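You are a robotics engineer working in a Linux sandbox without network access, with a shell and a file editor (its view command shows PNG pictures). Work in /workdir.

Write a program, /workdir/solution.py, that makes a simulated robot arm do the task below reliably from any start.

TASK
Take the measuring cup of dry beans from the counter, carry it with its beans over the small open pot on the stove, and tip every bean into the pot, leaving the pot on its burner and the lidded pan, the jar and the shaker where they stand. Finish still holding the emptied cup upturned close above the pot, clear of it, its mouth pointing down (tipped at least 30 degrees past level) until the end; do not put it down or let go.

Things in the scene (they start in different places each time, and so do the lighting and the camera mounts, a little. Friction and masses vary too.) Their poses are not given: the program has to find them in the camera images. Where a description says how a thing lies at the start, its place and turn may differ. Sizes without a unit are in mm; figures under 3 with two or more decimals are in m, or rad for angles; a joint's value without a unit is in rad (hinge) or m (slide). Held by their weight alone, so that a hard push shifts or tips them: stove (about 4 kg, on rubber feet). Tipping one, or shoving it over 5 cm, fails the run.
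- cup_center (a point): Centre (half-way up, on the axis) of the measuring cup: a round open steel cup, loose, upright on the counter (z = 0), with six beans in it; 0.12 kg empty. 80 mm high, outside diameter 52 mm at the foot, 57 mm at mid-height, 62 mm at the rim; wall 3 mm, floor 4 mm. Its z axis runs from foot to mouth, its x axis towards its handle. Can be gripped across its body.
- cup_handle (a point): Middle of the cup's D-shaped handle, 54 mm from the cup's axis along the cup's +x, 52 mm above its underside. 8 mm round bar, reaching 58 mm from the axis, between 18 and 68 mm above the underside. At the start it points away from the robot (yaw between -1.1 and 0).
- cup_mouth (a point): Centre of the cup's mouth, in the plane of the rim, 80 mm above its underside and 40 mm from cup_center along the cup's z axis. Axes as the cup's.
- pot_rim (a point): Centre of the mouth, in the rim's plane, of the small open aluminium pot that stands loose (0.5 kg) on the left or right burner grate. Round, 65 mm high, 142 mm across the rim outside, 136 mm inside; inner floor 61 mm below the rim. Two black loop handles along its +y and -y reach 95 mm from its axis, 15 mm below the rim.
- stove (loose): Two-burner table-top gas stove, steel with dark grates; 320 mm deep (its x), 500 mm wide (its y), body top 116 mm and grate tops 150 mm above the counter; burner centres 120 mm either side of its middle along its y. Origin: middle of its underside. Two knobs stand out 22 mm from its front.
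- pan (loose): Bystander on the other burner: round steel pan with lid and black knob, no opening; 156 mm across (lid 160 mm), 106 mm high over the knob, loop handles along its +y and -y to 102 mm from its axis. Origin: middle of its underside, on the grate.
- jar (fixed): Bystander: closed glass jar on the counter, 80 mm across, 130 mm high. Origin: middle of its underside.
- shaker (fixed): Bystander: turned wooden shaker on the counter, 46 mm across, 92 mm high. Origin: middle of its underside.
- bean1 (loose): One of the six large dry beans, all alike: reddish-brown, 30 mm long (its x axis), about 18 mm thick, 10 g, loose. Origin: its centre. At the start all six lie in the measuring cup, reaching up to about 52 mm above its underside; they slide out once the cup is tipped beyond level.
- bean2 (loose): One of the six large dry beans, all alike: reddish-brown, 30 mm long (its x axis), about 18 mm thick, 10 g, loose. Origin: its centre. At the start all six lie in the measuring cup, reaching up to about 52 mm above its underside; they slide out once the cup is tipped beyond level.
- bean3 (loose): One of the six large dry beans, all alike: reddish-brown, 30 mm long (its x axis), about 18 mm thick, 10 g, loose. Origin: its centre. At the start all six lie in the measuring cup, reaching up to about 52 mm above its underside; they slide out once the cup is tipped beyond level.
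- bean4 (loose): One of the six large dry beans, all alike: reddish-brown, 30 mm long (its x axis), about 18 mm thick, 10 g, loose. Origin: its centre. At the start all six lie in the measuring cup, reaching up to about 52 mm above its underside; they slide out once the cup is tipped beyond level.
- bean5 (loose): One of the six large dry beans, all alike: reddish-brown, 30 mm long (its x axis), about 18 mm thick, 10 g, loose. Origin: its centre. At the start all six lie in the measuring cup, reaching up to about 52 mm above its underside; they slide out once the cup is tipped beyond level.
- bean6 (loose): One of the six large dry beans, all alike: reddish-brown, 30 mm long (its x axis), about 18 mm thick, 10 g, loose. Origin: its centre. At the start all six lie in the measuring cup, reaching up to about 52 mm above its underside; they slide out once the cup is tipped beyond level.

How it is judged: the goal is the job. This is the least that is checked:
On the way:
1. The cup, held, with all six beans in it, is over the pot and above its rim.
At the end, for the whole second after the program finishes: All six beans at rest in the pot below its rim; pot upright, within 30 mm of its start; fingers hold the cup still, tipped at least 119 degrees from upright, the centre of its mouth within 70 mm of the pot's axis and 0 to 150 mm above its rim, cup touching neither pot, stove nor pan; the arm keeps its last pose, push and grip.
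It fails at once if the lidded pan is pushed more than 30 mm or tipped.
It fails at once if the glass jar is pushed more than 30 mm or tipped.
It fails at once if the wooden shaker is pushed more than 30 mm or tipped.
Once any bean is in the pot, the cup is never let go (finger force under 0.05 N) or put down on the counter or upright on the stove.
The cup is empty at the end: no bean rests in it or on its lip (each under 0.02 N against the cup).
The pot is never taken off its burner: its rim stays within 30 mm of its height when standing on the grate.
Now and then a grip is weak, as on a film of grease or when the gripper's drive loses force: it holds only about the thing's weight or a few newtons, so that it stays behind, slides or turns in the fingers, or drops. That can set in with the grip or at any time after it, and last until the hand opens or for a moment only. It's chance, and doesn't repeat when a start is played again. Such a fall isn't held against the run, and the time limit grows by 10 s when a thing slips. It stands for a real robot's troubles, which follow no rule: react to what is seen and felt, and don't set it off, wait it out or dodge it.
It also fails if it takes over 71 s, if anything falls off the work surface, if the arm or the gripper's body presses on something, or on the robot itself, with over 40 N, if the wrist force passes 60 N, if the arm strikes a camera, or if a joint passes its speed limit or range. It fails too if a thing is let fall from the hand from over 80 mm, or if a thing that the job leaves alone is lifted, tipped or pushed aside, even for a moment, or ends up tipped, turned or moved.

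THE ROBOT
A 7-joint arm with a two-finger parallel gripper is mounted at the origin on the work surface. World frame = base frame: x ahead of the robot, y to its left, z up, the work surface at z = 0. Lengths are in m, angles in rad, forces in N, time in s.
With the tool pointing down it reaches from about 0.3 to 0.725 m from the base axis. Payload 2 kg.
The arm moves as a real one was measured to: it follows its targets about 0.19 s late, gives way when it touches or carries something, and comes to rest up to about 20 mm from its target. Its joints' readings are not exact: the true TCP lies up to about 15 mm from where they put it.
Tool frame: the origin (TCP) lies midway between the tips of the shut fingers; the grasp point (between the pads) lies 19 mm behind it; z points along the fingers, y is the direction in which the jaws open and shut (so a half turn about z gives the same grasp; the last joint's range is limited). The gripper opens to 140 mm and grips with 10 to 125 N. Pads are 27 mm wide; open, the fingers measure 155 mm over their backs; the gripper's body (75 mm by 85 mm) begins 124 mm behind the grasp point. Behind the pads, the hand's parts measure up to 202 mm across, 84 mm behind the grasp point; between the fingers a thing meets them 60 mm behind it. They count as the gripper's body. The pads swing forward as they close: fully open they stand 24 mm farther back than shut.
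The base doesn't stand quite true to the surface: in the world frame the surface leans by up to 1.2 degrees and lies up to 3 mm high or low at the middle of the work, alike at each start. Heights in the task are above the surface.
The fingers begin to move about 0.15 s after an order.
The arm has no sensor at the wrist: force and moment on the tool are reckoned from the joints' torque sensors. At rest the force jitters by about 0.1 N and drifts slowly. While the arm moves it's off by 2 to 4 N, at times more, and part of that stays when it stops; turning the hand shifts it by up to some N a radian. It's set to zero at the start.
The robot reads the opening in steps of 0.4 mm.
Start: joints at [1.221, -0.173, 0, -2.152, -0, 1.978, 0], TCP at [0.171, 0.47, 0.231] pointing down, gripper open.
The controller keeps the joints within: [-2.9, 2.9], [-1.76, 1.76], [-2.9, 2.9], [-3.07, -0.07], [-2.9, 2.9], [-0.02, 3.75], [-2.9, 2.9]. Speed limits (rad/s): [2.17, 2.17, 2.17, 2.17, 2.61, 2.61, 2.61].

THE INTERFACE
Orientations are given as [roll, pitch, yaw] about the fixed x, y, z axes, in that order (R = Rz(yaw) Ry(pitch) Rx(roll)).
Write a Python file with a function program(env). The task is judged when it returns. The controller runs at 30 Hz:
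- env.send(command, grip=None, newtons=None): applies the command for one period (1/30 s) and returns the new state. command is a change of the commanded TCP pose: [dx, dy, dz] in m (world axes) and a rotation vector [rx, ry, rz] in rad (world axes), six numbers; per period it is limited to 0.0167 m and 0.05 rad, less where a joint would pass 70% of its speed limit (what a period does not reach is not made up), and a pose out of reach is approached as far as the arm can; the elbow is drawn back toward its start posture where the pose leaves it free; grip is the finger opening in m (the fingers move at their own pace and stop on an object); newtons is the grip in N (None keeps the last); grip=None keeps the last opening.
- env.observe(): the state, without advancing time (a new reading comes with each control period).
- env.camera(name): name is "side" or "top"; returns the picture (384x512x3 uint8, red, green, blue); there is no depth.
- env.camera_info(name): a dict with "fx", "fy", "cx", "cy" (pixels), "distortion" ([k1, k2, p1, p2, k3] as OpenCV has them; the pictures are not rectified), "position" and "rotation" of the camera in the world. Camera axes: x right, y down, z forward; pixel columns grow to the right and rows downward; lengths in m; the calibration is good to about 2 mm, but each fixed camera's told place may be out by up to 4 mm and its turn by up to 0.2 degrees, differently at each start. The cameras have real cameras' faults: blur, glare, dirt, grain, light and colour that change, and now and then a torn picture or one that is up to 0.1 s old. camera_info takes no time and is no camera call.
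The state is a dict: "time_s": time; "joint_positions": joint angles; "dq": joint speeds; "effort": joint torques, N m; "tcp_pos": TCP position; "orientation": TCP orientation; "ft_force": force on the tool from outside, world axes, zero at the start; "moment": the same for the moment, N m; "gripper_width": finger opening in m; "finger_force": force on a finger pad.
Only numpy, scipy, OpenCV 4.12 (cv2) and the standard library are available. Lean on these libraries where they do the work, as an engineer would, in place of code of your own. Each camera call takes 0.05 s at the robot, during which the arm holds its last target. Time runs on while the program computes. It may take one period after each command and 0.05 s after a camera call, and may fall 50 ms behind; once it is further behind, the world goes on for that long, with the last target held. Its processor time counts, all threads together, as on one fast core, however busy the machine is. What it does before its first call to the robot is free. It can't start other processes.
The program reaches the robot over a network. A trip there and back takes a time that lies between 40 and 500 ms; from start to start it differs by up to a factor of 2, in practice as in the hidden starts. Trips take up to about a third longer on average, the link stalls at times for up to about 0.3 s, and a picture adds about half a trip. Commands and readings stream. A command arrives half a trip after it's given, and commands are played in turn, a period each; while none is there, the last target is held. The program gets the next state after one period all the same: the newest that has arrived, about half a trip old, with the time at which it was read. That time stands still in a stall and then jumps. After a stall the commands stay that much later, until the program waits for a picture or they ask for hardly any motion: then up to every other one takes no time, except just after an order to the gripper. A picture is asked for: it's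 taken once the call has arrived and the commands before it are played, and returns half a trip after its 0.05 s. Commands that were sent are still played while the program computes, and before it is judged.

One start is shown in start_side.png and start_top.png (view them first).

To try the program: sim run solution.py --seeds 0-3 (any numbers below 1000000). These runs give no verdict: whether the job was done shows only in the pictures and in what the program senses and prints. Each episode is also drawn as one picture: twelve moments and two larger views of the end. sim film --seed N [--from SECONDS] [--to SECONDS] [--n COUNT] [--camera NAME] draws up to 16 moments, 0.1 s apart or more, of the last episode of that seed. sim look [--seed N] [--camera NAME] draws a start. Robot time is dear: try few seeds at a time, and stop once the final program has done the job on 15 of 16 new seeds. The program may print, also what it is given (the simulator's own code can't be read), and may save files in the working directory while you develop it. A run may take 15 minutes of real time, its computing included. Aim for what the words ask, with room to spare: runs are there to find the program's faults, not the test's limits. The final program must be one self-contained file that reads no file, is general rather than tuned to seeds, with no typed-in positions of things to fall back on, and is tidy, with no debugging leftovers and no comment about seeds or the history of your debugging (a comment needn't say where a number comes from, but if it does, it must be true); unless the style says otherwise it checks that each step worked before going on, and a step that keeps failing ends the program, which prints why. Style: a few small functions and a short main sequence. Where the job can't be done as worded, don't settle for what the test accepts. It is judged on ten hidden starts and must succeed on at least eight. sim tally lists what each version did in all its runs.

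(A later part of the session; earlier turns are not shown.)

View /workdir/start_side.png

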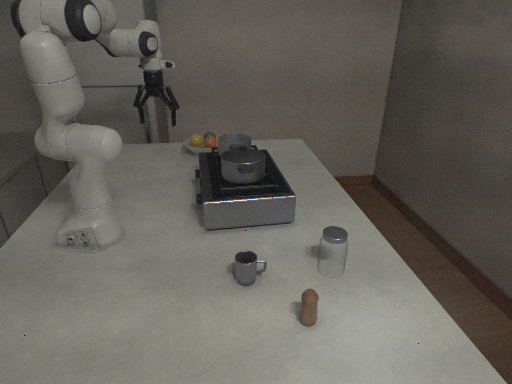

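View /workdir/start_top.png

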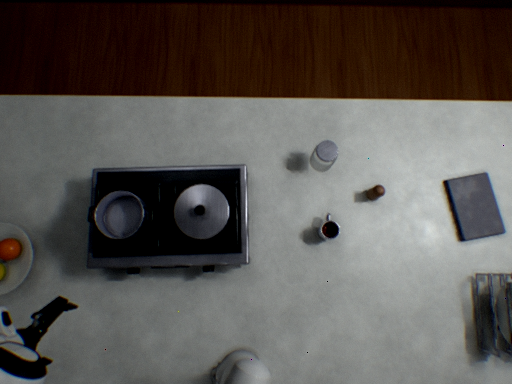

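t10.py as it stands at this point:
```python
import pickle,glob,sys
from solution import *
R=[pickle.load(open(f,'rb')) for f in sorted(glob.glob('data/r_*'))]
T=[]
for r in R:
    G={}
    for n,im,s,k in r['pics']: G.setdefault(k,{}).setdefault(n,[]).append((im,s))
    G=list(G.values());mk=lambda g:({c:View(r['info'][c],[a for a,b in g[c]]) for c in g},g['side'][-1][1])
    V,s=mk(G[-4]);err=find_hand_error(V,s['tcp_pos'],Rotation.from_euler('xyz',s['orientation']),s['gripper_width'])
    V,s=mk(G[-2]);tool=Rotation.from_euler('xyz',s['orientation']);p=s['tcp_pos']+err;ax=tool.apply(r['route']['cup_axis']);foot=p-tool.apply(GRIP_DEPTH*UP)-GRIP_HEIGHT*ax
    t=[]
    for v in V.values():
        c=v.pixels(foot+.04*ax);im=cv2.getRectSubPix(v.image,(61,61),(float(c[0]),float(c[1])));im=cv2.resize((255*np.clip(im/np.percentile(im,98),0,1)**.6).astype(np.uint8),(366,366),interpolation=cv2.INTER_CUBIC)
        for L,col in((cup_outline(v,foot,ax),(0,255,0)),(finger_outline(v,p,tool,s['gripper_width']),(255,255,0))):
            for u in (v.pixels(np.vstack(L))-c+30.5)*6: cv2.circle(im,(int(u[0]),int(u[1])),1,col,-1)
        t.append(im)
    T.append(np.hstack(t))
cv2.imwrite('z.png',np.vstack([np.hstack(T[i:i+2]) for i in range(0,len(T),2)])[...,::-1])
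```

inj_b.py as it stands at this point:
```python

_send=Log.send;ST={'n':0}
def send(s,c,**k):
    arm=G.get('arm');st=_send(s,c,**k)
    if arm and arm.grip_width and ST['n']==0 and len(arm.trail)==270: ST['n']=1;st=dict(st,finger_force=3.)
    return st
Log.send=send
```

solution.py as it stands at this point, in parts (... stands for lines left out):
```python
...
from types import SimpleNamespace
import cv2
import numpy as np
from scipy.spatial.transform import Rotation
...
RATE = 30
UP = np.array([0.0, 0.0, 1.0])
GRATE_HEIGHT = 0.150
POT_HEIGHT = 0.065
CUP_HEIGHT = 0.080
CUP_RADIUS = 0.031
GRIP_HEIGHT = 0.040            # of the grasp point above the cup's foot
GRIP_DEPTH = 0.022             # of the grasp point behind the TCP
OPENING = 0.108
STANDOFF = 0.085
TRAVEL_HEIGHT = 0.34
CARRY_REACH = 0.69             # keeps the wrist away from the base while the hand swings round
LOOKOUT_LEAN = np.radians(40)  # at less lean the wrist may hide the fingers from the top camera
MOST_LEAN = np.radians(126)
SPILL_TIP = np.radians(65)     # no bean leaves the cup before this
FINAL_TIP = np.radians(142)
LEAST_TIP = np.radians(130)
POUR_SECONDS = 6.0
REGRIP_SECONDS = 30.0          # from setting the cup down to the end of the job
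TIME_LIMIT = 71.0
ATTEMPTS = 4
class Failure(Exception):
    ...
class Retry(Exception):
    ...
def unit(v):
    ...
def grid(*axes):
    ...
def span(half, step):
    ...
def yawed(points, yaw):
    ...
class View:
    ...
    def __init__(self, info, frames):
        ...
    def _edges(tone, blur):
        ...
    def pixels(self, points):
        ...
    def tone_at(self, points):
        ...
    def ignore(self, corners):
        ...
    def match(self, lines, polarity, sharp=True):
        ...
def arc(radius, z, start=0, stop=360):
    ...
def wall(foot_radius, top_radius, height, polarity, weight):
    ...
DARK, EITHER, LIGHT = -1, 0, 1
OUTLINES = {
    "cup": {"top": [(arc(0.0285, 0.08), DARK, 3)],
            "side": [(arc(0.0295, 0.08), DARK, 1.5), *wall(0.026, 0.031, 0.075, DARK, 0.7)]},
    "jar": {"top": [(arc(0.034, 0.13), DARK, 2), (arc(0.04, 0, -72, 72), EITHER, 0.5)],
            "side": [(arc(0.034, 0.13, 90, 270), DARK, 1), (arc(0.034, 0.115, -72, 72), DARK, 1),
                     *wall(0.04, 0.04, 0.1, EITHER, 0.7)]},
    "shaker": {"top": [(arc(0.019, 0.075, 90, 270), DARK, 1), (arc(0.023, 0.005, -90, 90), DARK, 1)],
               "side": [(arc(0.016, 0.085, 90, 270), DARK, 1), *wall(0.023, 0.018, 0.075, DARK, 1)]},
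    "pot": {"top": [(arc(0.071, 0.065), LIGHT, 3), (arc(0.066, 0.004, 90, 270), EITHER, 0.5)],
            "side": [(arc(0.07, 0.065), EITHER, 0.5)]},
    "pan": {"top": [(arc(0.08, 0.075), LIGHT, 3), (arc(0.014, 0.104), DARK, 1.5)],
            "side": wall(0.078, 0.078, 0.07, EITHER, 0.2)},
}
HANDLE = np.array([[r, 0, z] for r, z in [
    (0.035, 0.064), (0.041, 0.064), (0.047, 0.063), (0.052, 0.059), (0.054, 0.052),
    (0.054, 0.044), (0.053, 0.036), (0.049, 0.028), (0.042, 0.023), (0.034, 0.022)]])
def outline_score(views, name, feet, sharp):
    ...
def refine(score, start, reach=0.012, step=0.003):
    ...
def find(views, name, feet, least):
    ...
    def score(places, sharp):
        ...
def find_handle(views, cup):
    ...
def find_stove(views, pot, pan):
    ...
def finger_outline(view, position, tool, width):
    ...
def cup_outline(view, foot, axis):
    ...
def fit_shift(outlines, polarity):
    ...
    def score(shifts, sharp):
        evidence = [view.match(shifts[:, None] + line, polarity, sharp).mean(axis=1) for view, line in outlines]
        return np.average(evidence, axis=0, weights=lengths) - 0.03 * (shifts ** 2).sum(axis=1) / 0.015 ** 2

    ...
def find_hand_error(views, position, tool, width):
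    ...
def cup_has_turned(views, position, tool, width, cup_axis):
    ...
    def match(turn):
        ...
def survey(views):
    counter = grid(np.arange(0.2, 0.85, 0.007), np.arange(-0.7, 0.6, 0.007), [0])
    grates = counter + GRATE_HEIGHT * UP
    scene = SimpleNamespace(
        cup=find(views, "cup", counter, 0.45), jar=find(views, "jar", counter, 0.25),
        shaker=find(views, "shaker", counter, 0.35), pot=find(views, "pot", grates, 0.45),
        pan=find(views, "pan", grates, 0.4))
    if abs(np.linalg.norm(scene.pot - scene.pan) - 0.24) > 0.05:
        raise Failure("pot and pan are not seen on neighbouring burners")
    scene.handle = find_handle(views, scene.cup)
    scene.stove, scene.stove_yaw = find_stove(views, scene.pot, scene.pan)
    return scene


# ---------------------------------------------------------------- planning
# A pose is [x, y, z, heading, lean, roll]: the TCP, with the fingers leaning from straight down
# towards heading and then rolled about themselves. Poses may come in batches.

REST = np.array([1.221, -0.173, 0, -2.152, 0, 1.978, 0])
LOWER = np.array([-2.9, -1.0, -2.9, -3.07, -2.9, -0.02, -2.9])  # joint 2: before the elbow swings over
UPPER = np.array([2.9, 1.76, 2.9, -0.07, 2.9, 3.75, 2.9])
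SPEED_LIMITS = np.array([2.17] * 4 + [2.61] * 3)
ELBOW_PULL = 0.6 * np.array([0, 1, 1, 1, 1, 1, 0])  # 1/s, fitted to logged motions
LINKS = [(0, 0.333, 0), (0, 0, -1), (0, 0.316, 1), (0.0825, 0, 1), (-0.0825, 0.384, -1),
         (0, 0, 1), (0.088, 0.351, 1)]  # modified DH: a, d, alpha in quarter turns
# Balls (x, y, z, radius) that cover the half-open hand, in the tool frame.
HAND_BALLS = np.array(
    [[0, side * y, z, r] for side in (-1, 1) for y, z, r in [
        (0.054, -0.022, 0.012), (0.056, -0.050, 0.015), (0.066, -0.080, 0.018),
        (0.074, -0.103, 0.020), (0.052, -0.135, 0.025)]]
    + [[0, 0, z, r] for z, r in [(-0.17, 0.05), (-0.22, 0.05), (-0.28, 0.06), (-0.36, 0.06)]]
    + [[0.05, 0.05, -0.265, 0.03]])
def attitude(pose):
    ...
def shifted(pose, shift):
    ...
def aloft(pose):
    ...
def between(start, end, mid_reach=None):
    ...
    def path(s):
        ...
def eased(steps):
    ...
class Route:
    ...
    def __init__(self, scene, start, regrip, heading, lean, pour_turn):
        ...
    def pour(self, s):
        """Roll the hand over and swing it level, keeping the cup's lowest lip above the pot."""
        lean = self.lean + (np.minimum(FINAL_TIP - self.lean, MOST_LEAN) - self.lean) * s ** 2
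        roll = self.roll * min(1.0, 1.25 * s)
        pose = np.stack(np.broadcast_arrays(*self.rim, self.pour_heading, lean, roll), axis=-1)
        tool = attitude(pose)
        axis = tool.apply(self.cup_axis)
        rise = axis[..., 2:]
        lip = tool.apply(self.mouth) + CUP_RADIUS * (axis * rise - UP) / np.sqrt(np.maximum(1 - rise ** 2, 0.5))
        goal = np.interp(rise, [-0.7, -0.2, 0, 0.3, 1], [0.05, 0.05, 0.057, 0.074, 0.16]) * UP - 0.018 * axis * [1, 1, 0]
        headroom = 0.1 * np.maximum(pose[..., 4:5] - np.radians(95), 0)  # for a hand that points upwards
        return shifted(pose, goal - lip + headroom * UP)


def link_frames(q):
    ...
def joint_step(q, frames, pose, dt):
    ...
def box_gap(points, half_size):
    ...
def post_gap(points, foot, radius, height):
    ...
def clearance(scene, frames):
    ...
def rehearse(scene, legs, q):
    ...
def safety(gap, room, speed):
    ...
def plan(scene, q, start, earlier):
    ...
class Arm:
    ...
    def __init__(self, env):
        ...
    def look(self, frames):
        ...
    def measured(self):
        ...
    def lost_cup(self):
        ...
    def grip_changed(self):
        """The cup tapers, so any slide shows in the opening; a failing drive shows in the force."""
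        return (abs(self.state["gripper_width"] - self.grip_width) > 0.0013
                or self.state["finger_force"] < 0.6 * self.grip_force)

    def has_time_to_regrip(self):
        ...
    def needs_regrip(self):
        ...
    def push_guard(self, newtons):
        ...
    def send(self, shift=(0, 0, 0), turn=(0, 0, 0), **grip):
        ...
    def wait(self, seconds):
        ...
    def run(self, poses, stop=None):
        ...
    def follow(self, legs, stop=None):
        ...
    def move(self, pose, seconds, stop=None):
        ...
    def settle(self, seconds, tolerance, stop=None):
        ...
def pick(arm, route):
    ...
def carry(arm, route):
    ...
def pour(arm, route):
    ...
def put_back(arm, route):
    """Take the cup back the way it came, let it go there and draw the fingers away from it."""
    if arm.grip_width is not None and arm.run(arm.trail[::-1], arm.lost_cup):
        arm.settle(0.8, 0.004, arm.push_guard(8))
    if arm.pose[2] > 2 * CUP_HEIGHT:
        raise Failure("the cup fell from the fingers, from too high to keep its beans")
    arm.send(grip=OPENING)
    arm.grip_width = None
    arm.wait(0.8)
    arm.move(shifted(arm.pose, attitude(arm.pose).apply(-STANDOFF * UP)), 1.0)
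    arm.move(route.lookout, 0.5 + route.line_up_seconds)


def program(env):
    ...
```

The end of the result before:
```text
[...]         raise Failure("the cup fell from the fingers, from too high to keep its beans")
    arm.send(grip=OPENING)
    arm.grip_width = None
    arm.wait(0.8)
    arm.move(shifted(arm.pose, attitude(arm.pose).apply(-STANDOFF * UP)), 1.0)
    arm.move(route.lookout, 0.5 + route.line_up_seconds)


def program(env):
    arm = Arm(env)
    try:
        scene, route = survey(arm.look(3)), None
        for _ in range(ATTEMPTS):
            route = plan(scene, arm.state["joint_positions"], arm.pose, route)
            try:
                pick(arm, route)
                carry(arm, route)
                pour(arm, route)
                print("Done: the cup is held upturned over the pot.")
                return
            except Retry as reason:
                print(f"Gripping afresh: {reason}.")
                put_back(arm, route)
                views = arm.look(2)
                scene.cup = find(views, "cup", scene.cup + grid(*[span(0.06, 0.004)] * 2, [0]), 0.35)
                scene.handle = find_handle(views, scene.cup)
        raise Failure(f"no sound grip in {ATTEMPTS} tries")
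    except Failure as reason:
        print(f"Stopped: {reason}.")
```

```bash
cd /workdir; python3 - <<'E'
s=open('solution.py').read()
def rep(a,b,n=1):
    global s
    assert a in s,a
    s=s.replace(a,b,n)
def cut(a,b,new):
    global s
    i=s.index(a);j=s.index(b,i) if b else len(s);s=s[:i]+new+s[j:]
cut("    if arm.grip_width is not None and arm.run","    if arm.pose[2] > 2",'''    way_back = [pose for pose in arm.trail[::-1] if pose[2] > route.lifted[2]]
    if arm.grip_width is not None and arm.run(way_back, arm.lost_cup) and not arm.lost_cup():
        landed = arm.push_guard(10)
        if arm.move(route.grasp, 1.6, landed):
            arm.settle(0.8, 0.004, landed)
''')
cut("        rise = axis[","        headroom =",'''        rise = axis[..., 2:]
        downhill = (axis * rise - UP) / np.sqrt(np.maximum(1 - rise ** 2, 0.5))
        lip = tool.apply(self.mouth) + CUP_RADIUS * downhill
        height = np.interp(rise, [-0.2, 0, 0.3, 1], [0.05, 0.057, 0.074, 0.16])
        lead = 0.018 * axis * [1, 1, 0]  # the beans fly on a little past the lip
''')
rep("goal - lip + headroom * UP","(height + headroom) * UP - lead - lip")
rep('''        evidence = [view.match(shifts[:, None] + line, polarity, sharp).mean(axis=1) for view, line in outlines]
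''','''        evidence = [view.match(shifts[:, None] + line, polarity, sharp).mean(axis=1)
                    for view, line in outlines]
''')
rep('"""The cup tapers, so any slide shows','"""The cup tapers, so a slide shows')
rep("# Balls (x, y, z, radius) that cover the half-open hand, in the tool frame.","# Balls (x, y, z, radius) in the tool frame: open fingers, gripper body and wrist, wrist's tab.")
open('solution.py','w').write(s)
E
sed -n '1,/^# -* planning/p' solution.py; mv data/r_* old; cat solution.py exp_tail.py > exp.py; cat exp.py inj_b.py | sed 's/len(arm.trail)==270/len(arm.trail)==70/' > expb.py; sim run expb.py --seeds 36; python3 t10.py >/dev/null
```

View /workdir/z.png

```text
"""Pour the beans from the measuring cup into the open pot.

The things are found by matching their outlines in both cameras. A leaning grasp across the cup's
body is chosen by rehearsing the whole motion on a model of the arm. Over the pot the hand rolls
half a turn and swings level, which upturns the cup. A grip that gives way is taken afresh.
"""
from types import SimpleNamespace

import cv2
import numpy as np
from scipy.spatial.transform import Rotation

cv2.setNumThreads(1)

RATE = 30
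UP = np.array([0.0, 0.0, 1.0])
GRATE_HEIGHT = 0.150
POT_HEIGHT = 0.065
CUP_HEIGHT = 0.080
CUP_RADIUS = 0.031
GRIP_HEIGHT = 0.040            # of the grasp point above the cup's foot
GRIP_DEPTH = 0.022             # of the grasp point behind the TCP
OPENING = 0.108
STANDOFF = 0.085
TRAVEL_HEIGHT = 0.34
CARRY_REACH = 0.69             # keeps the wrist away from the base while the hand swings round
LOOKOUT_LEAN = np.radians(40)  # at less lean the wrist may hide the fingers from the top camera
MOST_LEAN = np.radians(126)
SPILL_TIP = np.radians(65)     # no bean leaves the cup before this
FINAL_TIP = np.radians(142)
LEAST_TIP = np.radians(130)
POUR_SECONDS = 6.0
REGRIP_SECONDS = 30.0          # from setting the cup down to the end of the job
TIME_LIMIT = 71.0
ATTEMPTS = 4


class Failure(Exception):
    """A step did not work and the job cannot go on."""


class Retry(Exception):
    """The grip did not work, but may if it is taken afresh."""


def unit(v):
    return v / np.linalg.norm(v, axis=-1, keepdims=True)


def grid(*axes):
    return np.stack(np.meshgrid(*axes, indexing="ij"), -1).reshape(-1, len(axes))


def span(half, step):
    n = round(half / step)
    return np.arange(-n, n + 1) * step


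def yawed(points, yaw):
    return points @ np.swapaxes(Rotation.from_euler("z", yaw).as_matrix(), -1, -2)


# ---------------------------------------------------------------- vision

class View:
    """One camera's rectified picture, against which 3D outlines are scored."""

    def __init__(self, info, frames):
        K = np.array([[info["fx"], 0, info["cx"]], [0, info["fy"], info["cy"]], [0, 0, 1]])
        self.eye = np.array(info["position"])
        self.projection = Rotation.from_euler("xyz", info["rotation"]).as_matrix() @ K.T
        image = np.median(frames, axis=0).astype(np.float32)
        self.image = cv2.undistort(image, K, np.array(info["distortion"]))
        tone = np.log(self.image.mean(axis=2) + 20)
        self.tone = cv2.GaussianBlur(tone, (0, 0), 0.4)
        self.soft, self.sharp = self._edges(tone, 1.3), self._edges(tone, 0.7)

    @staticmethod
    def _edges(tone, blur):
        """Gradient whose length saturates at 1, so that exposure hardly matters."""
        smooth = cv2.GaussianBlur(tone, (0, 0), blur)
        g = np.dstack([cv2.Sobel(smooth, -1, 1, 0), cv2.Sobel(smooth, -1, 0, 1)]) / 8
        size = np.linalg.norm(g, axis=2, keepdims=True)
        return g / np.hypot(size, 0.015 + 2 * np.median(size))

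    def pixels(self, points):
        h = (points - self.eye).astype(np.float32) @ self.projection.astype(np.float32)
        return h[..., :2] / h[..., 2:]

    def tone_at(self, points):
        return cv2.remap(self.tone, self.pixels(points), None, cv2.INTER_LINEAR)

    def ignore(self, corners):
        """Blank the edges where a convex body stands in the picture."""
        hull = cv2.convexHull(self.pixels(corners)).round().astype(np.int32)
        for edges in (self.soft, self.sharp):
            cv2.fillConvexPoly(edges, hull, (0, 0))

    def match(self, lines, polarity, sharp=True):
        """Edge evidence for each segment of a batch of polylines."""
        px = self.pixels(lines)
        t = np.diff(px, axis=1)
        t /= np.hypot(t[..., :1], t[..., 1:]) + 1e-6
        g = cv2.remap(self.sharp if sharp else self.soft, (px[:, 1:] + px[:, :-1]) / 2,
                      None, cv2.INTER_LINEAR)
        across = g[..., 0] * t[..., 1] - g[..., 1] * t[..., 0]
        along = g[..., 0] * t[..., 0] + g[..., 1] * t[..., 1]
        return (polarity * across if polarity else abs(across)) - abs(along)


def arc(radius, z, start=0, stop=360):
    a = np.radians(np.linspace(start, stop, (stop - start) // 18 + 1))
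    return np.c_[radius * np.cos(a), radius * np.sin(a), np.full(len(a), z)]


def wall(foot_radius, top_radius, height, polarity, weight):
    flank = np.linspace([0, foot_radius, 0], [0, top_radius, height], 7)
    lines = flank, flank[::-1] * [1, -1, 1], arc(foot_radius, 0, -72, 72)
    return [(line, polarity, weight) for line in lines]


# Outlines of the round things, per camera: (line, polarity, weight), with the origin at the
# foot and x towards the camera. Polarity tells how the inside looks against the outside.
DARK, EITHER, LIGHT = -1, 0, 1
OUTLINES = {
    "cup": {"top": [(arc(0.0285, 0.08), DARK, 3)],
            "side": [(arc(0.0295, 0.08), DARK, 1.5), *wall(0.026, 0.031, 0.075, DARK, 0.7)]},
    "jar": {"top": [(arc(0.034, 0.13), DARK, 2), (arc(0.04, 0, -72, 72), EITHER, 0.5)],
            "side": [(arc(0.034, 0.13, 90, 270), DARK, 1), (arc(0.034, 0.115, -72, 72), DARK, 1),
                     *wall(0.04, 0.04, 0.1, EITHER, 0.7)]},
    "shaker": {"top": [(arc(0.019, 0.075, 90, 270), DARK, 1), (arc(0.023, 0.005, -90, 90), DARK, 1)],
               "side": [(arc(0.016, 0.085, 90, 270), DARK, 1), *wall(0.023, 0.018, 0.075, DARK, 1)]},
    "pot": {"top": [(arc(0.071, 0.065), LIGHT, 3), (arc(0.066, 0.004, 90, 270), EITHER, 0.5)],
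            "side": [(arc(0.07, 0.065), EITHER, 0.5)]},
    "pan": {"top": [(arc(0.08, 0.075), LIGHT, 3), (arc(0.014, 0.104), DARK, 1.5)],
            "side": wall(0.078, 0.078, 0.07, EITHER, 0.2)},
}
HANDLE = np.array([[r, 0, z] for r, z in [
    (0.035, 0.064), (0.041, 0.064), (0.047, 0.063), (0.052, 0.059), (0.054, 0.052),
    (0.054, 0.044), (0.053, 0.036), (0.049, 0.028), (0.042, 0.023), (0.034, 0.022)]])


def outline_score(views, name, feet, sharp):
    total = weights = 0
    for camera, view in views.items():
        across = unit(np.cross(UP, view.eye - feet))
        frames = np.stack(np.broadcast_arrays(np.cross(across, UP), across, UP), axis=1)
        for line, polarity, weight in OUTLINES[name][camera]:
            total += weight * view.match(feet[:, None] + line @ frames, polarity, sharp).mean(axis=1)
            weights += weight
    return total / weights


def refine(score, start, reach=0.012, step=0.003):
    """Best position near start, and its score: a coarse grid, then a fine one."""
    near = start + grid(*[span(reach, step)] * 3)
    near = near[score(near, False).argmax()] + grid(*[span(step, 0.001)] * 3)
    scores = score(near, True)
    return near[scores.argmax()], scores.max()


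def find(views, name, feet, least):
    """Foot of an upright round thing, searched for around the given places."""
    def score(places, sharp):
        return outline_score(views, name, places, sharp)

    scores, peaks = score(feet, False), []
    for _ in range(3):
        peak = feet[scores.argmax()]
        scores[np.linalg.norm(feet - peak, axis=1) < 0.04] = -1
        peaks.append(refine(score, peak))
    foot, best = max(peaks, key=lambda p: p[1])
    if best < least:
        raise Failure(f"cannot see the {name} standing upright (match {best:.2f})")
    return foot


def find_handle(views, cup):
    """Yaw of the cup's handle: a thin bar that is sharper than its shadow."""
    yaws = np.arange(-1.8, 0.7, 0.04)
    score = -1.2 * (yaws + 0.55) ** 2  # it usually points away from the robot
    for camera, view in views.items():
        bar = cup + yawed(HANDLE[:5] if camera == "top" else HANDLE, yaws)
        across = unit(np.cross(np.gradient(bar, axis=1), view.eye - bar))
        profile = np.array([view.tone_at(bar + offset * across) for offset in span(0.007, 0.0035)])
        ridge = np.sqrt(abs(np.diff(profile, 2, axis=0)).sum(axis=0)).mean(axis=1)
        score += ridge / ridge.std()
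    return yaws[score.argmax()]


def find_stove(views, pot, pan):
    """Middle and yaw of the stove, fitted to its top edges near the two burners."""
    along = (pot - pan) * np.sign(pot[1] - pan[1])
    poses = np.r_[(pot + pan)[:2] / 2, 0, np.arctan2(-along[0], along[1])] + grid(
        span(0.018, 0.003), span(0.018, 0.003), [0], span(0.15, 0.01))
    corners = np.array([[-1, -1, 1], [1, -1, 1], [1, 1, 1], [-1, 1, 1]]) * [0.16, 0.25, 0.116]
    edge = np.vstack([np.linspace(corners[i - 1], corners[i], 12, endpoint=False) for i in range(4)])
    lines = poses[:, None, :3] + yawed(edge, poses[:, 3])
    best = poses[sum(v.match(lines, EITHER, False).mean(axis=1) for v in views.values()).argmax()]
    return best[:3], best[3]


def finger_outline(view, position, tool, width):
    """Silhouette edges of both fingertips, as lines of equal point count."""
    lines, tip = [], -0.024 * (width / 0.14) ** 2.3  # the pads swing back as they open
    for side in (-1, 1):
        box = grid([-0.0135, 0.0135], side * (width / 2 + np.array([0, 0.0075])), [tip, tip - 0.04])
        corners = position + tool.apply(box)
        hull = cv2.convexHull(view.pixels(corners), clockwise=True, returnPoints=False).ravel()
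        for a, b in zip(hull, np.roll(hull, -1)):
            if tip in (box[a, 2], box[b, 2]):
                lines.append(np.linspace(corners[a], corners[b], 7))
    return lines


def cup_outline(view, foot, axis):
    """Visible edges of the cup at any tilt."""
    across = unit(np.cross(axis, view.eye - foot))
    far_end = (CUP_RADIUS, CUP_HEIGHT) if (view.eye - foot) @ axis > 0 else (0.026, 0)
    lines = [line for line, _, _ in wall(0.026, CUP_RADIUS, CUP_HEIGHT, EITHER, 1)]
    lines += [arc(CUP_RADIUS, CUP_HEIGHT, -72, 72), arc(*far_end, 108, 252)]
    return [foot + line @ [np.cross(across, axis), across, axis] for line in lines]


def fit_shift(outlines, polarity):
    """The small shift that lays (view, line) pairs best on the pictures' edges, and its match."""
    lengths = [np.linalg.norm(np.ptp(view.pixels(line), axis=0)) for view, line in outlines]

    def score(shifts, sharp):
        evidence = [view.match(shifts[:, None] + line, polarity, sharp).mean(axis=1)
                    for view, line in outlines]
        return np.average(evidence, axis=0, weights=lengths) - 0.03 * (shifts ** 2).sum(axis=1) / 0.015 ** 2

    return refine(score, np.zeros(3), reach=0.02, step=0.004)


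def find_hand_error(views, position, tool, width):
    """Where the dark fingers are seen, less where they are believed to be.

    Each camera that sees them tells the shift across its line of sight; the rest is taken as nil.
    """
    weight, total = 0.05 * np.eye(3), np.zeros(3)
    for view in views.values():
        shift, match = fit_shift([(view, line) for line in finger_outline(view, position, tool, width)], DARK)
        if match > 0.35:
            sight = unit(view.eye - position)
            across = np.eye(3) - np.outer(sight, sight)
            weight, total = weight + across, total + across @ shift
    return np.linalg.solve(weight, total)


def cup_has_turned(views, position, tool, width, cup_axis):
    """Whether the held cup clearly looks turned about the jaws, away from cup_axis."""
    for view in views.values():
        for side in (-1, 1):
            finger = grid([-0.016, 0.016], side * (width / 2 + np.array([0, 0.012])), [0, -0.09])
            view.ignore(position + tool.apply(finger))

    def match(turn):
        axis = (tool * Rotation.from_euler("y", turn)).apply(cup_axis)
        foot = position - tool.apply(GRIP_DEPTH * UP) - GRIP_HEIGHT * axis
        return fit_shift([(view, line) for view in views.values()
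                          for line in cup_outline(view, foot, axis)], EITHER)[1]

    return max(map(match, (-0.7, -0.45, 0.45, 0.7))) > max(0.2, *map(match, (-0.15, 0, 0.15))) + 0.06


def survey(views):
    counter = grid(np.arange(0.2, 0.85, 0.007), np.arange(-0.7, 0.6, 0.007), [0])
    grates = counter + GRATE_HEIGHT * UP
    scene = SimpleNamespace(
        cup=find(views, "cup", counter, 0.45), jar=find(views, "jar", counter, 0.25),
        shaker=find(views, "shaker", counter, 0.35), pot=find(views, "pot", grates, 0.45),
        pan=find(views, "pan", grates, 0.4))
    if abs(np.linalg.norm(scene.pot - scene.pan) - 0.24) > 0.05:
        raise Failure("pot and pan are not seen on neighbouring burners")
    scene.handle = find_handle(views, scene.cup)
    scene.stove, scene.stove_yaw = find_stove(views, scene.pot, scene.pan)
    return scene


# ---------------------------------------------------------------- planning
seed 36: ran (76.34 s, 1.78 s of it while the program computed)
  peaks (forces smoothed over 0.04 s; joint_speed as a share of its limit): {'wrist_N': 4.76, 'joint_speed': 0.38}
  printed:
    cup [ 0.598 -0.24   0.005] pot [0.551 0.178 0.156] h -0.8
    Gripping afresh: the grip gave way as the cup was lifted.
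    cup [ 0.599 -0.241  0.005] pot [0.551 0.178 0.156] h -1.08
    Gripping afresh: the grip gave way on the way to the pot.
    cup [ 0.596 -0.24   0.005] pot [0.551 0.178 0.156] h -1.08
    Done: the cup is held upturned over the pot.
    t 71.4667 miss [-0.004  0.003  0.005] tip 140.06580897723597
    [(15.8, 62.8, 0), (15.8, 60.0, 110), (15.8, 59.7, 110), (16.0, 60.7, 45), (16.1, 61.4, 25), (16.1, 60.0, 10), (16.2, 59.7, 10), (16.2, 59.7, 15), (16.3, 59.7, 20), (18.8, 63.5, 0), (32.1, 58.2, 110), (40.3, 62.5, 0), (53.1, 58.2, 110), (68.1, 58.2, 115), (68.2, 58.2, 120), (68.3, 58.2, 125)]
seed 36 drawn, picture: /workdir/pics/film_51_36.png
1 run
```

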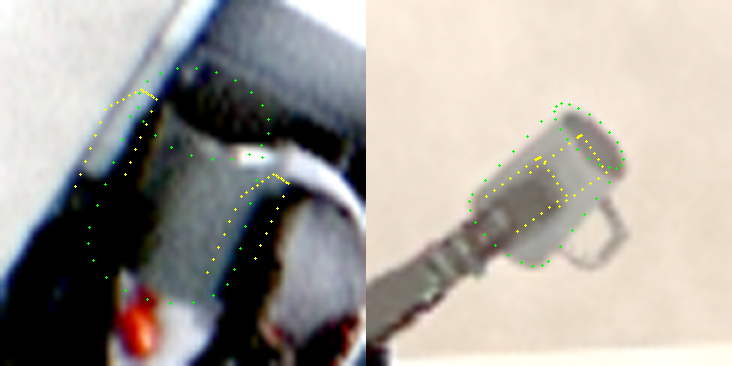

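```bash
cd /workdir; sed -i 's/REGRIP_SECONDS = 30.0 /REGRIP_SECONDS = 32.0 /; s/"""Silhouette edges of both fingertips, as lines of equal point count."""/"""Silhouette edges of both fingertips."""/' solution.py; python3 -m pyflakes solution.py 2>/dev/null; sim run solution.py --seeds 100-107
```

```text
seed 100: ran (34.48 s, 0.68 s of it while the program computed)
  peaks (forces smoothed over 0.04 s; joint_speed as a share of its limit): {'wrist_N': 4.43, 'joint_speed': 0.49}
  printed:
    Done: the cup is held upturned over the pot.
seed 101: ran (33.93 s, 1.02 s of it while the program computed)
  peaks (forces smoothed over 0.04 s; joint_speed as a share of its limit): {'wrist_N': 5.06, 'joint_speed': 0.46}
  printed:
    Done: the cup is held upturned over the pot.
seed 102: ran (34.58 s, 0.63 s of it while the program computed)
  peaks (forces smoothed over 0.04 s; joint_speed as a share of its limit): {'wrist_N': 3.89, 'joint_speed': 0.61}
  printed:
    Done: the cup is held upturned over the pot.
seed 103: ran (34.93 s, 0.73 s of it while the program computed)
  peaks (forces smoothed over 0.04 s; joint_speed as a share of its limit): {'wrist_N': 4.49, 'joint_speed': 0.53}
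  printed:
    Done: the cup is held upturned over the pot.
seed 104: ran (34.58 s, 0.71 s of it while the program computed)
  peaks (forces smoothed over 0.04 s; joint_speed as a share of its limit): {'wrist_N': 4.37, 'joint_speed': 0.42}
  printed:
    Done: the cup is held upturned over the pot.
seed 105: ran (35.24 s, 0.42 s of it while the program computed)
  peaks (forces smoothed over 0.04 s; joint_speed as a share of its limit): {'wrist_N': 4.23, 'joint_speed': 0.58}
  printed:
    Done: the cup is held upturned over the pot.
seed 106: ran (34.63 s, 0.49 s of it while the program computed)
  peaks (forces smoothed over 0.04 s; joint_speed as a share of its limit): {'wrist_N': 4.86, 'joint_speed': 0.52}
  printed:
    Done: the cup is held upturned over the pot.
seed 107: ran (34.01 s, 0.82 s of it while the program computed)
  peaks (forces smoothed over 0.04 s; joint_speed as a share of its limit): {'wrist_N': 3.37, 'joint_speed': 0.62}
  printed:
    Done: the cup is held upturned over the pot.
seed 100 drawn, picture: /workdir/pics/film_59_100.png
seed 101 drawn, picture: /workdir/pics/film_59_101.png
seed 102 drawn, picture: /workdir/pics/film_59_102.png
seed 103 drawn, picture: /workdir/pics/film_59_103.png
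seed 104 drawn, picture: /workdir/pics/film_59_104.png
seed 105 drawn, picture: /workdir/pics/film_59_105.png
seed 106 drawn, picture: /workdir/pics/film_59_106.png
seed 107 drawn, picture: /workdir/pics/film_59_107.png
8 run
```

```bash
cd /workdir; sim run solution.py --seeds 108-115 | grep -v drawn; cat > ends.py <<'E'
import cv2,glob,sys,numpy as np
T=[]
for s in range(int(sys.argv[1]),int(sys.argv[1])+8):
    im=cv2.imread(sorted(glob.glob(f'pics/film_*_{s}.png'))[-1])[675:]
    t=np.hstack([cv2.resize(im[95:345,70:470],None,fx=1.5,fy=1.5,interpolation=cv2.INTER_CUBIC),cv2.resize(im[90:340,800:1030],None,fx=1.5,fy=1.5,interpolation=cv2.INTER_CUBIC)])
    t=(255*(t/255)**.8).astype(np.uint8);cv2.putText(t,str(s),(5,20),0,.7,(0,255,0),2);T.append(t)
cv2.imwrite(sys.argv[2],np.vstack([np.hstack(T[i:i+2]) for i in range(0,8,2)]))
E
python3 ends.py 100 z.png; python3 ends.py 108 z2.png
```

View /workdir/z.png

View /workdir/z2.png

```text
seed 108: ran (32.96 s, 0.84 s of it while the program computed)
  peaks (forces smoothed over 0.04 s; joint_speed as a share of its limit): {'wrist_N': 3.07, 'joint_speed': 0.56}
  printed:
    Done: the cup is held upturned over the pot.
seed 109: ran (35.27 s, 0.85 s of it while the program computed)
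  peaks (forces smoothed over 0.04 s; joint_speed as a share of its limit): {'wrist_N': 3.8, 'joint_speed': 0.4}
  printed:
    Done: the cup is held upturned over the pot.
seed 110: ran (35.03 s, 1.01 s of it while the program computed)
  peaks (forces smoothed over 0.04 s; joint_speed as a share of its limit): {'wrist_N': 4.75, 'joint_speed': 0.41}
  printed:
    Done: the cup is held upturned over the pot.
seed 111: ran (33.2 s, 0.88 s of it while the program computed)
  peaks (forces smoothed over 0.04 s; joint_speed as a share of its limit): {'wrist_N': 3.83, 'joint_speed': 0.5}
  printed:
    Done: the cup is held upturned over the pot.
seed 112: ran (34.94 s, 0.77 s of it while the program computed)
  peaks (forces smoothed over 0.04 s; joint_speed as a share of its limit): {'wrist_N': 4.06, 'joint_speed': 0.54}
  printed:
    Done: the cup is held upturned over the pot.
seed 113: ran (33.77 s, 0.58 s of it while the program computed)
  peaks (forces smoothed over 0.04 s; joint_speed as a share of its limit): {'wrist_N': 4.06, 'joint_speed': 0.69}
  printed:
    Done: the cup is held upturned over the pot.
seed 114: ran (34.89 s, 0.87 s of it while the program computed)
  peaks (forces smoothed over 0.04 s; joint_speed as a share of its limit): {'wrist_N': 3.65, 'joint_speed': 0.46}
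  printed:
    Done: the cup is held upturned over the pot.
seed 115: ran (34.58 s, 0.63 s of it while the program computed)
  peaks (forces smoothed over 0.04 s; joint_speed as a share of its limit): {'wrist_N': 4.61, 'joint_speed': 0.48}
  printed:
    Done: the cup is held upturned over the pot.
8 run
```

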